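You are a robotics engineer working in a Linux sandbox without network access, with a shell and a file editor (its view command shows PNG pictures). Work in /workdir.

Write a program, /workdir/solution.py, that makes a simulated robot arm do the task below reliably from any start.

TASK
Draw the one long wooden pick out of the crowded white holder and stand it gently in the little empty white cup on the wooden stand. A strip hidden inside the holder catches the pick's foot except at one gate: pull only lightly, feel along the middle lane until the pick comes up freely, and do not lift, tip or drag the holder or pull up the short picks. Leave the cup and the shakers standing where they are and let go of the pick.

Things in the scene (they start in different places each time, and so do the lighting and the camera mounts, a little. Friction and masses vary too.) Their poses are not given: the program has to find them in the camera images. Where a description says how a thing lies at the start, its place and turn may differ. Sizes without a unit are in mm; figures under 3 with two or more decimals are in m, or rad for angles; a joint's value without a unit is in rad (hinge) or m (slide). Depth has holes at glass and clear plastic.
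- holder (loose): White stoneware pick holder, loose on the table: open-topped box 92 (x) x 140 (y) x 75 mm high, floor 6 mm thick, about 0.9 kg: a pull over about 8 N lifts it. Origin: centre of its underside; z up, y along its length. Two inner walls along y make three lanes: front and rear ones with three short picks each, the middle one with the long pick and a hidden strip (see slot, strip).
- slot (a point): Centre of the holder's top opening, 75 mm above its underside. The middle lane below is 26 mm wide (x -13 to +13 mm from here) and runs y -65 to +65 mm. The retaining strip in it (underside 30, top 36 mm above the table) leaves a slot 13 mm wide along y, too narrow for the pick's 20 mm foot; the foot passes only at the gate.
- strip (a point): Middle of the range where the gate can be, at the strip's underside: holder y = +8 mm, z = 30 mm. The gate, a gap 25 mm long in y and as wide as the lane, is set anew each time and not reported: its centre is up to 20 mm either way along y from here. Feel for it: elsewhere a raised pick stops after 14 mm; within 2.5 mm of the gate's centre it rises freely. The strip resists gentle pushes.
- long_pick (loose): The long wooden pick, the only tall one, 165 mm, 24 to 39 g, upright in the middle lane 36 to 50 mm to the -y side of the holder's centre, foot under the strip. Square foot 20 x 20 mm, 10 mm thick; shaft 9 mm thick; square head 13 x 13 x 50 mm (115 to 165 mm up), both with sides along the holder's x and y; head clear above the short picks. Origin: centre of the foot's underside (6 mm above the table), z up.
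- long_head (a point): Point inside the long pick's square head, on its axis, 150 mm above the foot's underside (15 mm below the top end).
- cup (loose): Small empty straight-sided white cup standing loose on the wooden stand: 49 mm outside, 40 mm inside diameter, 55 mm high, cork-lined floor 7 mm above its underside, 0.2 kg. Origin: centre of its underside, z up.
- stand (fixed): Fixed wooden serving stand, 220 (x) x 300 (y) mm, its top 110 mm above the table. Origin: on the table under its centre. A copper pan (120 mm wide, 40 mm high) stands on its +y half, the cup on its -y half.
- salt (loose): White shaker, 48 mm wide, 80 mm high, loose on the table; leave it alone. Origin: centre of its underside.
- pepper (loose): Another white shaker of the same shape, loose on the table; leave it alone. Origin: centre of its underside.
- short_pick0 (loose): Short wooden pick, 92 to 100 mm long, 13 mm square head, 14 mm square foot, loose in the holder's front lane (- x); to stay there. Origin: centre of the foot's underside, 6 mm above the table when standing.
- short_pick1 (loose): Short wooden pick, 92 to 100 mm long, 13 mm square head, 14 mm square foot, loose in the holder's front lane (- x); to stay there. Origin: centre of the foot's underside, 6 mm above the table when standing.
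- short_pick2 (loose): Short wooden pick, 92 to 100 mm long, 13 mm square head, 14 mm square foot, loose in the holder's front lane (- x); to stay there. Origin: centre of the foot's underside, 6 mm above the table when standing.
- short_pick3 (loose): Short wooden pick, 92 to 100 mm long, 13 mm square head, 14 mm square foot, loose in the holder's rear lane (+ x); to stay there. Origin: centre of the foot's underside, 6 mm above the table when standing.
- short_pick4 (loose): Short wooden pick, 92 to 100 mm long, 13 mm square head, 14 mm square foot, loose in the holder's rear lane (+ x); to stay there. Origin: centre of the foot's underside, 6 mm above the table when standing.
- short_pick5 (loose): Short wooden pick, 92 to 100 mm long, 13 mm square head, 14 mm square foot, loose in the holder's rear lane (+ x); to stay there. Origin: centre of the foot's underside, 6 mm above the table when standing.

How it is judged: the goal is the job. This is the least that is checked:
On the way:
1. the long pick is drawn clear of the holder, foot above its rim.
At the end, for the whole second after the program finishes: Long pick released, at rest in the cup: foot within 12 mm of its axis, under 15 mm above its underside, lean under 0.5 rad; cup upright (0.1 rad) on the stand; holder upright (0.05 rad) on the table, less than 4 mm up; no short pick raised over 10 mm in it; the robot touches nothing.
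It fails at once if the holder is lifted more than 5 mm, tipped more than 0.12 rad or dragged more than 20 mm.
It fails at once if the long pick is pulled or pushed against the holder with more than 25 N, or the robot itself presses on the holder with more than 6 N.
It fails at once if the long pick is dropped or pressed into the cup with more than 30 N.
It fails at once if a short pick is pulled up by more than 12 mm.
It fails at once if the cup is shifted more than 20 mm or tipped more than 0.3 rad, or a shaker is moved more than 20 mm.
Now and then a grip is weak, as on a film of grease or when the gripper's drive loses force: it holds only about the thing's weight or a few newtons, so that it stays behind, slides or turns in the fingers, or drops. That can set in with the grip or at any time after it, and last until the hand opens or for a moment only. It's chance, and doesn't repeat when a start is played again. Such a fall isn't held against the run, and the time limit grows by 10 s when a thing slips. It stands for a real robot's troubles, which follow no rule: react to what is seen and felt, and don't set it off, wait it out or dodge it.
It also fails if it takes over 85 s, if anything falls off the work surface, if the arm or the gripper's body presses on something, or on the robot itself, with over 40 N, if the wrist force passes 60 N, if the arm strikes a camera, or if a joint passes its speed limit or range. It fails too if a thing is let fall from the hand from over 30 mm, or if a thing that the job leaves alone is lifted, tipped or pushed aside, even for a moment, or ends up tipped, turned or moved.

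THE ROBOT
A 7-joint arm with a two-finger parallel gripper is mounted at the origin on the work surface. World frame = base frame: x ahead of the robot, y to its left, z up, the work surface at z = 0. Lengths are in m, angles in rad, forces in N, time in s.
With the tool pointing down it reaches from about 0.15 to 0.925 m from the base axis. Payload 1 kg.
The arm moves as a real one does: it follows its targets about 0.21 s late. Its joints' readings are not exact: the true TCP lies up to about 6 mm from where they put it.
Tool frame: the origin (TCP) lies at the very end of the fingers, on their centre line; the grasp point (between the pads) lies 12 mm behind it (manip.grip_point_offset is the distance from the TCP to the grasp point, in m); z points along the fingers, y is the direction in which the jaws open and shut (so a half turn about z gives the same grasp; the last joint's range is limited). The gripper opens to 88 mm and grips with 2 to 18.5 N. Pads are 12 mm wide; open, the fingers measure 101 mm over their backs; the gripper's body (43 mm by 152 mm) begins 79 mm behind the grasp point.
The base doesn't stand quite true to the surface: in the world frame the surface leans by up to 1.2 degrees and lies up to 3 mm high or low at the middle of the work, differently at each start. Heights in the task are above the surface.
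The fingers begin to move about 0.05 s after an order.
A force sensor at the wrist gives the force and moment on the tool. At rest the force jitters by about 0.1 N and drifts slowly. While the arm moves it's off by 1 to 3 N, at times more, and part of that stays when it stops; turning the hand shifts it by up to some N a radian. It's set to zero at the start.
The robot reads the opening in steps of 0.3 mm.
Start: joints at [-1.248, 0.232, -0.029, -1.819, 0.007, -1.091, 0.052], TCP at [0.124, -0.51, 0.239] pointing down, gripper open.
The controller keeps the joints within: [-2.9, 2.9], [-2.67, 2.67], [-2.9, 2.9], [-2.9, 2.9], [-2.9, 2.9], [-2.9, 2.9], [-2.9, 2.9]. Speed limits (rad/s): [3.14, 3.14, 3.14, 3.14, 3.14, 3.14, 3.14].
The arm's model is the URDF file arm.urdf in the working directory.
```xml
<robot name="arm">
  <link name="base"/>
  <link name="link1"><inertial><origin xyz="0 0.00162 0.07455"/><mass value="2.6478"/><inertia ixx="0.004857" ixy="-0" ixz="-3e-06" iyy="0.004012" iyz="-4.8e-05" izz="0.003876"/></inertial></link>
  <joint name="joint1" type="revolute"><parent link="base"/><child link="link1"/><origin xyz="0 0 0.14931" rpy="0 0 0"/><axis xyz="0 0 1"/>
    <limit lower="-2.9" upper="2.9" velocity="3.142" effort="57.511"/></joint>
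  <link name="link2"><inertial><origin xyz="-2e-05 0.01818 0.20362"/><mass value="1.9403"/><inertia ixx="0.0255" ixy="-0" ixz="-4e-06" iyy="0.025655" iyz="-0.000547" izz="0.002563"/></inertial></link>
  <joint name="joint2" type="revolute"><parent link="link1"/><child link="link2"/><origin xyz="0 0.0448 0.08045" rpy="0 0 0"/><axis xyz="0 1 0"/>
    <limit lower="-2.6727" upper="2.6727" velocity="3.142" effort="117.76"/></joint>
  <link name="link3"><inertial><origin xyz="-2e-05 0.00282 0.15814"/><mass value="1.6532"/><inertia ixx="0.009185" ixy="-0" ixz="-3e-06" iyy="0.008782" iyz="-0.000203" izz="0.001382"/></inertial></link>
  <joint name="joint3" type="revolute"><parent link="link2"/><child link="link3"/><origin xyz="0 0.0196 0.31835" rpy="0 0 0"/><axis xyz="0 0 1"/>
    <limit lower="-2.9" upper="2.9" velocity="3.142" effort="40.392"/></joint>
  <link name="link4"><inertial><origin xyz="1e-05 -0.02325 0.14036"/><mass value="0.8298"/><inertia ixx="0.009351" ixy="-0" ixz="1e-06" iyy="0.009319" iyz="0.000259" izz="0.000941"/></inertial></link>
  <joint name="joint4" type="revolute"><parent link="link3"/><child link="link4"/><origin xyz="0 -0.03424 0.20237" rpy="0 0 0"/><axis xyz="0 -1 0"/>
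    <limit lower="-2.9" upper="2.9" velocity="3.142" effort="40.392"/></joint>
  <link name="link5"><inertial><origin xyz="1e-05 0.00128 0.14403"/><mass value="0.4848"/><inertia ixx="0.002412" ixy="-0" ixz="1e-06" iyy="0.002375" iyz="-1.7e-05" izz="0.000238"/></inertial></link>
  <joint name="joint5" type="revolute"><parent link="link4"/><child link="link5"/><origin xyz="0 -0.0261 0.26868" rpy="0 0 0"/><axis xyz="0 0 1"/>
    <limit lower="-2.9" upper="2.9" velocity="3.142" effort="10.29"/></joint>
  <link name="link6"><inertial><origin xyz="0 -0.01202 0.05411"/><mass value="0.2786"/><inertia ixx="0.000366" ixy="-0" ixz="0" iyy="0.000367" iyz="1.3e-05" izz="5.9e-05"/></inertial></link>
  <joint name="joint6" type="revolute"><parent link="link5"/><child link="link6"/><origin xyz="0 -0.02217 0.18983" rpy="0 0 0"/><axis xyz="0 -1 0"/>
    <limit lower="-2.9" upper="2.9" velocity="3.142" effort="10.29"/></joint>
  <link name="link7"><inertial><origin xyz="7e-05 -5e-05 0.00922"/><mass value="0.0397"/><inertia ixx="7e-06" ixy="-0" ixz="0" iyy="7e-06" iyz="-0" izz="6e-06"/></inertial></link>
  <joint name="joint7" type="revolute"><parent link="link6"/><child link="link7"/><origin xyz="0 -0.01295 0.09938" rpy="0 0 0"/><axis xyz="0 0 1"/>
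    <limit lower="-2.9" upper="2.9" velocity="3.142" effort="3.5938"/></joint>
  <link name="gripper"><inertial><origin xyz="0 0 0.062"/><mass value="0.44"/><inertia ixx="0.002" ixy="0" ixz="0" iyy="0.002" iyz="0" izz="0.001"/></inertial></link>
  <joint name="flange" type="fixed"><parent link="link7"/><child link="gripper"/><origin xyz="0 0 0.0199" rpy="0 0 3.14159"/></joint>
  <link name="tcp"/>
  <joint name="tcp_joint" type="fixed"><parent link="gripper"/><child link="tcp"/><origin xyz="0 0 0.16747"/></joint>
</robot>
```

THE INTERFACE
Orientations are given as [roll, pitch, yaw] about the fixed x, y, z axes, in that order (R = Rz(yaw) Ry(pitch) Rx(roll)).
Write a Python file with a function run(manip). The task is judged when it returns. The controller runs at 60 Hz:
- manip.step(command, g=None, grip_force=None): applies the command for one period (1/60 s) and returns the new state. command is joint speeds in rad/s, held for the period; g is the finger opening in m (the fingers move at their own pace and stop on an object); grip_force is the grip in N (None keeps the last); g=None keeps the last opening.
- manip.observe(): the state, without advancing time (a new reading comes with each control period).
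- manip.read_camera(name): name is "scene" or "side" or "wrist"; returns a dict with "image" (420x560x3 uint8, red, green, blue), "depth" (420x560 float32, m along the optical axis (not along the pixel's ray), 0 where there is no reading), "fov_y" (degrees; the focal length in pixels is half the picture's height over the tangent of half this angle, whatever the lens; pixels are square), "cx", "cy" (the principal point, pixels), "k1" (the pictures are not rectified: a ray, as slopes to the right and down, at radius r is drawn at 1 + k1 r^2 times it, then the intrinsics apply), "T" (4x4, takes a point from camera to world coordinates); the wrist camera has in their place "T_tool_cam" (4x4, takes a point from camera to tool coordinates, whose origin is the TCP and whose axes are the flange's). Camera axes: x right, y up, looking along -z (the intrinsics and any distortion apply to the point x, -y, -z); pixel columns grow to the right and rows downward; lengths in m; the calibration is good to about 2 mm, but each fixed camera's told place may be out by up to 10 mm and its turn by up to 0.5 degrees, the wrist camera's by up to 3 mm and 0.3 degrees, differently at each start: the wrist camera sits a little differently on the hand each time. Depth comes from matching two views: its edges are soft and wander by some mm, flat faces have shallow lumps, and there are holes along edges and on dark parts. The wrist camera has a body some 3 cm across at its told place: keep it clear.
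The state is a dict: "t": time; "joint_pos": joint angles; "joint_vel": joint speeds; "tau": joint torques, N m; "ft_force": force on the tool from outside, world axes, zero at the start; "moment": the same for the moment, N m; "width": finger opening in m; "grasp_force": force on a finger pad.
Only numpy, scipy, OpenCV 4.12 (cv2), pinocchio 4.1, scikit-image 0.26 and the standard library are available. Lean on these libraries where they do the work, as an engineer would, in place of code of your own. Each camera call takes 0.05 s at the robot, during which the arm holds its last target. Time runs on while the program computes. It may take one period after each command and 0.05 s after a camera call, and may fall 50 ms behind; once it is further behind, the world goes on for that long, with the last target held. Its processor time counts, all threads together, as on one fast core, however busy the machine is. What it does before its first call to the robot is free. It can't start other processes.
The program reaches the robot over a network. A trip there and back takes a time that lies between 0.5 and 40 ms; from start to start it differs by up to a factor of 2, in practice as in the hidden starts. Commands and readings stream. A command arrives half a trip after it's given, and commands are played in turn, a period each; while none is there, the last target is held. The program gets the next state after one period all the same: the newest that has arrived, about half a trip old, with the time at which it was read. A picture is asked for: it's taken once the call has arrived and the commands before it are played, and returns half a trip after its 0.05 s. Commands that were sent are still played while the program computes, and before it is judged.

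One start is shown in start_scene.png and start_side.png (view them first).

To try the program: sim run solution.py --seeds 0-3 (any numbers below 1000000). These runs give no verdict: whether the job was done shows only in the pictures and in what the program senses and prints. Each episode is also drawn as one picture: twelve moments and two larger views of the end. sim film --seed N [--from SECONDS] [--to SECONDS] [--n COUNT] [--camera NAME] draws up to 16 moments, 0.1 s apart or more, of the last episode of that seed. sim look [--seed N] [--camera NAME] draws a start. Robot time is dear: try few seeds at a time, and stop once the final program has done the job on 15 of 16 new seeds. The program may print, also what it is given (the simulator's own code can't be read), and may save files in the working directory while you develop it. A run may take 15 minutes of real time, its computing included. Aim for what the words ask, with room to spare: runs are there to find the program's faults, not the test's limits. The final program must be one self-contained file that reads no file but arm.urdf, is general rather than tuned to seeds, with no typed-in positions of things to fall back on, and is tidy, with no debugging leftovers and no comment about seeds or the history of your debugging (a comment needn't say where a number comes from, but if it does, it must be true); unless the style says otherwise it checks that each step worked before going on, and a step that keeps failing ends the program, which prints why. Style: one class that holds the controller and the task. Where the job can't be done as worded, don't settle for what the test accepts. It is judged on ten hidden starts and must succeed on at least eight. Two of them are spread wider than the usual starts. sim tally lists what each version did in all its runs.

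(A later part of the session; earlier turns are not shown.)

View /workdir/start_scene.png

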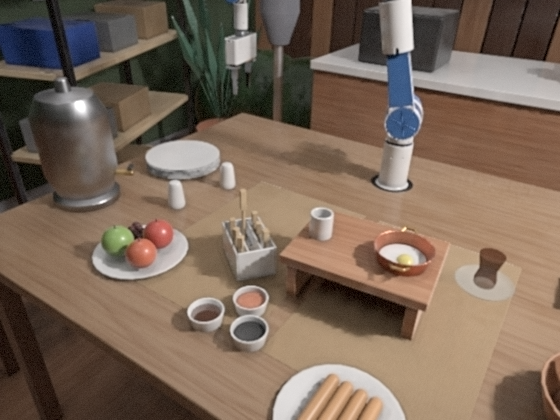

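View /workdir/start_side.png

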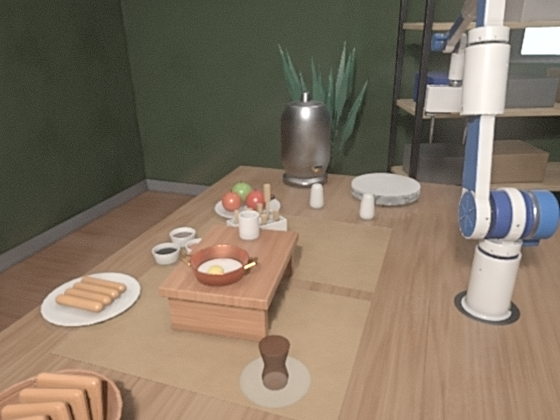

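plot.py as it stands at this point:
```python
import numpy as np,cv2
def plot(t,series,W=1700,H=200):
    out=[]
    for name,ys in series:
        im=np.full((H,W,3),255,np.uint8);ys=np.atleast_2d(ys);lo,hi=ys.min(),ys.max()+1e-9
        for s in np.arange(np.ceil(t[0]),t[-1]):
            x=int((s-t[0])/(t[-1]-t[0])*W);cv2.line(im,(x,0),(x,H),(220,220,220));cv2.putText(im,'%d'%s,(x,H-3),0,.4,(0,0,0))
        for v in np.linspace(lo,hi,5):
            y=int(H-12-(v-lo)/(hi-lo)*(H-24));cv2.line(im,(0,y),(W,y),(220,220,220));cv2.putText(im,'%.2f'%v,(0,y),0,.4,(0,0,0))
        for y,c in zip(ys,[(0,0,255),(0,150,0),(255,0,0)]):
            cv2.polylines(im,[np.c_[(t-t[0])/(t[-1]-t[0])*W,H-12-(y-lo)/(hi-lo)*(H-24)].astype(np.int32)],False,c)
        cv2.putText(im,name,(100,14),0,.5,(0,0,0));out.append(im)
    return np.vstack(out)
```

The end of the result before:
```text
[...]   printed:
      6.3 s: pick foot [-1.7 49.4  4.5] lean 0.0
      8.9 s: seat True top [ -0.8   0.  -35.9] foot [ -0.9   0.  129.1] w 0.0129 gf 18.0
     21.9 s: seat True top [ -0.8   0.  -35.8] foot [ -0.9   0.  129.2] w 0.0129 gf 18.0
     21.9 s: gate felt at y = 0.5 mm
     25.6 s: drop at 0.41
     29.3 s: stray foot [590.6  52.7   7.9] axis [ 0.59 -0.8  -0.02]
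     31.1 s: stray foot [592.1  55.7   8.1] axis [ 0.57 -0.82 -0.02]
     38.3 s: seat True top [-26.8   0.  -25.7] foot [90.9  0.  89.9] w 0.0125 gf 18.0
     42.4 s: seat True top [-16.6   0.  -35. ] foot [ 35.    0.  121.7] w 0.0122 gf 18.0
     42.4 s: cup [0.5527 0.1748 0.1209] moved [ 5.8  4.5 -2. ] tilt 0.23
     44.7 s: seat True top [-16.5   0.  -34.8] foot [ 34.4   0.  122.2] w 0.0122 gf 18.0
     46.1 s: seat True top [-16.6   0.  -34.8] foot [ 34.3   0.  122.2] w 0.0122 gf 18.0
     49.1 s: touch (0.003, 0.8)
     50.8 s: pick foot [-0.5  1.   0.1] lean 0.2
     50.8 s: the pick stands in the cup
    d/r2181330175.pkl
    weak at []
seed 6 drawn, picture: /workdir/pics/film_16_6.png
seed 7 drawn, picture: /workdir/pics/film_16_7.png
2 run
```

View /workdir/pics/film_16_6.png

```bash
cd /workdir; sim film --seed 7 --from 32 --to 47 --n 16 --camera scene
```

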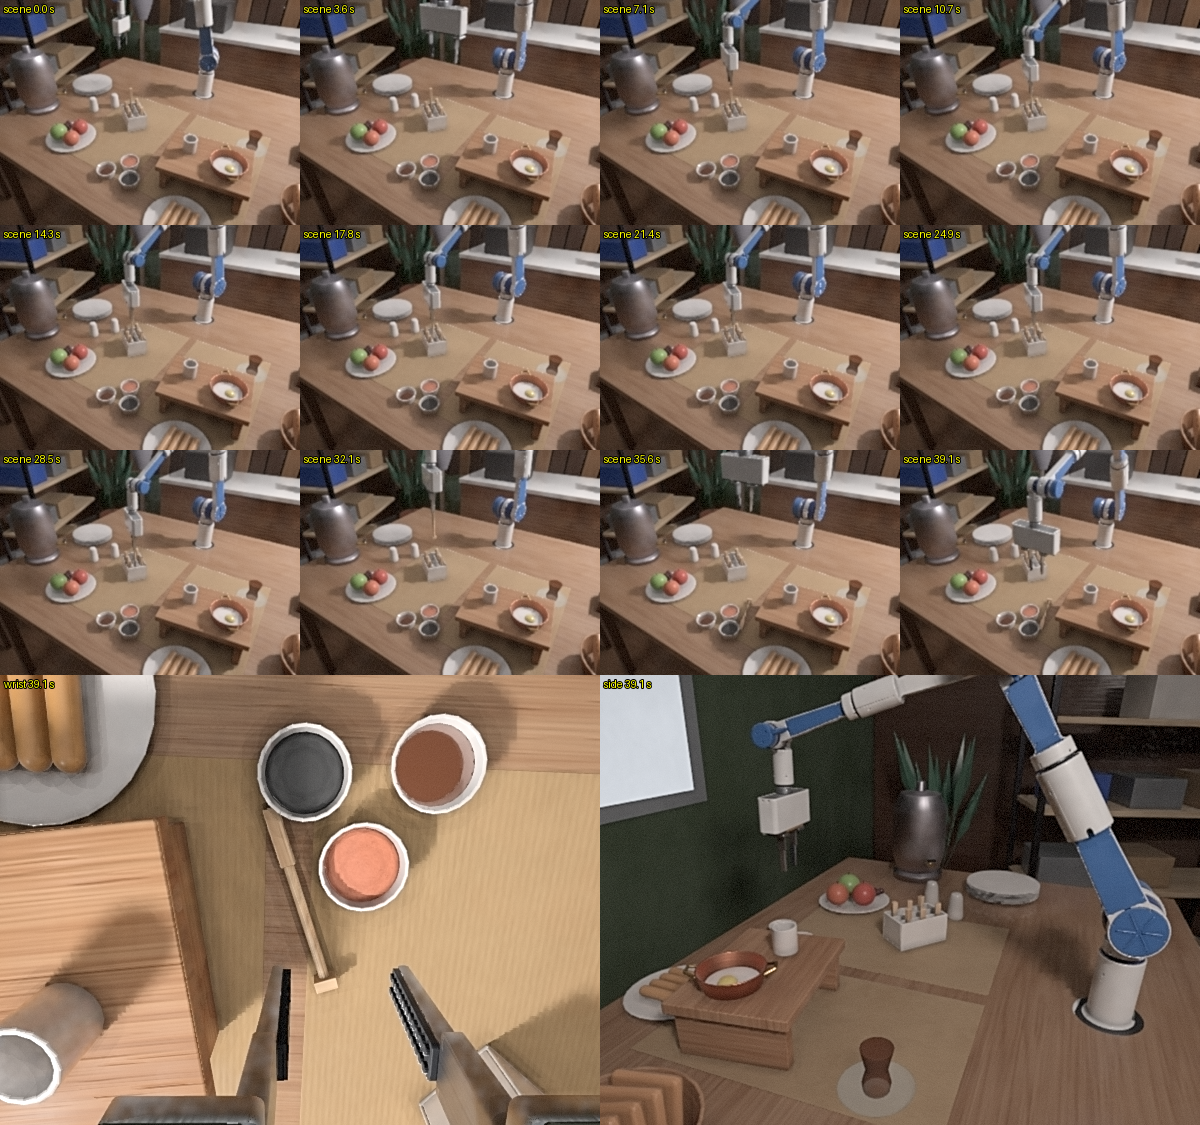

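```text
picture: /workdir/pics/part_0_7.png
```

View /workdir/pics/part_0_7.png

```bash
cd /workdir; python - <<'E'
import pickle,numpy as np,cv2
from plot import *
o=pickle.load(open('d/r2181330175.pkl','rb'));L=o['log'];L=L[L[:,0]>34]
a=plot(L[:,0],[('z',[L[:,3],L[:,6]]),('F',L[:,7:10].T),('M',L[:,10:13].T),('grip',[L[:,14],np.minimum(L[:,13]*1000,20)])],H=130,W=1680)
V=o['V'];print([round(v['t'],1) for v in V])
cv2.imwrite('m.png',np.vstack([a,np.hstack([v['image'][...,::-1] for v in V[-5:-2]])]))
E
```

View /workdir/m.png

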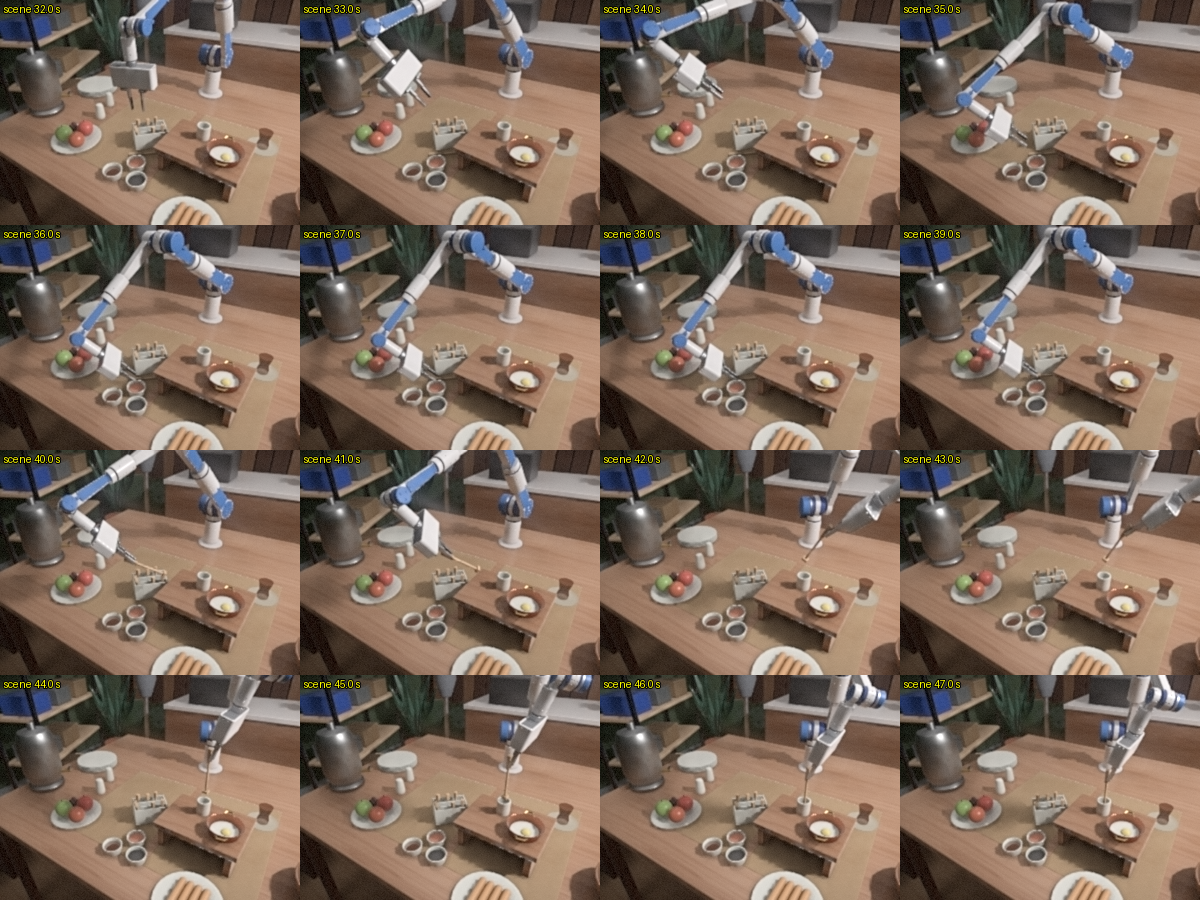

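```text
[0.1, 0.2, 3.4, 4.9, 6.3, 8.9, 21.9, 29.3, 31.1, 38.3, 42.4, 44.7, 46.1, 50.8]
```

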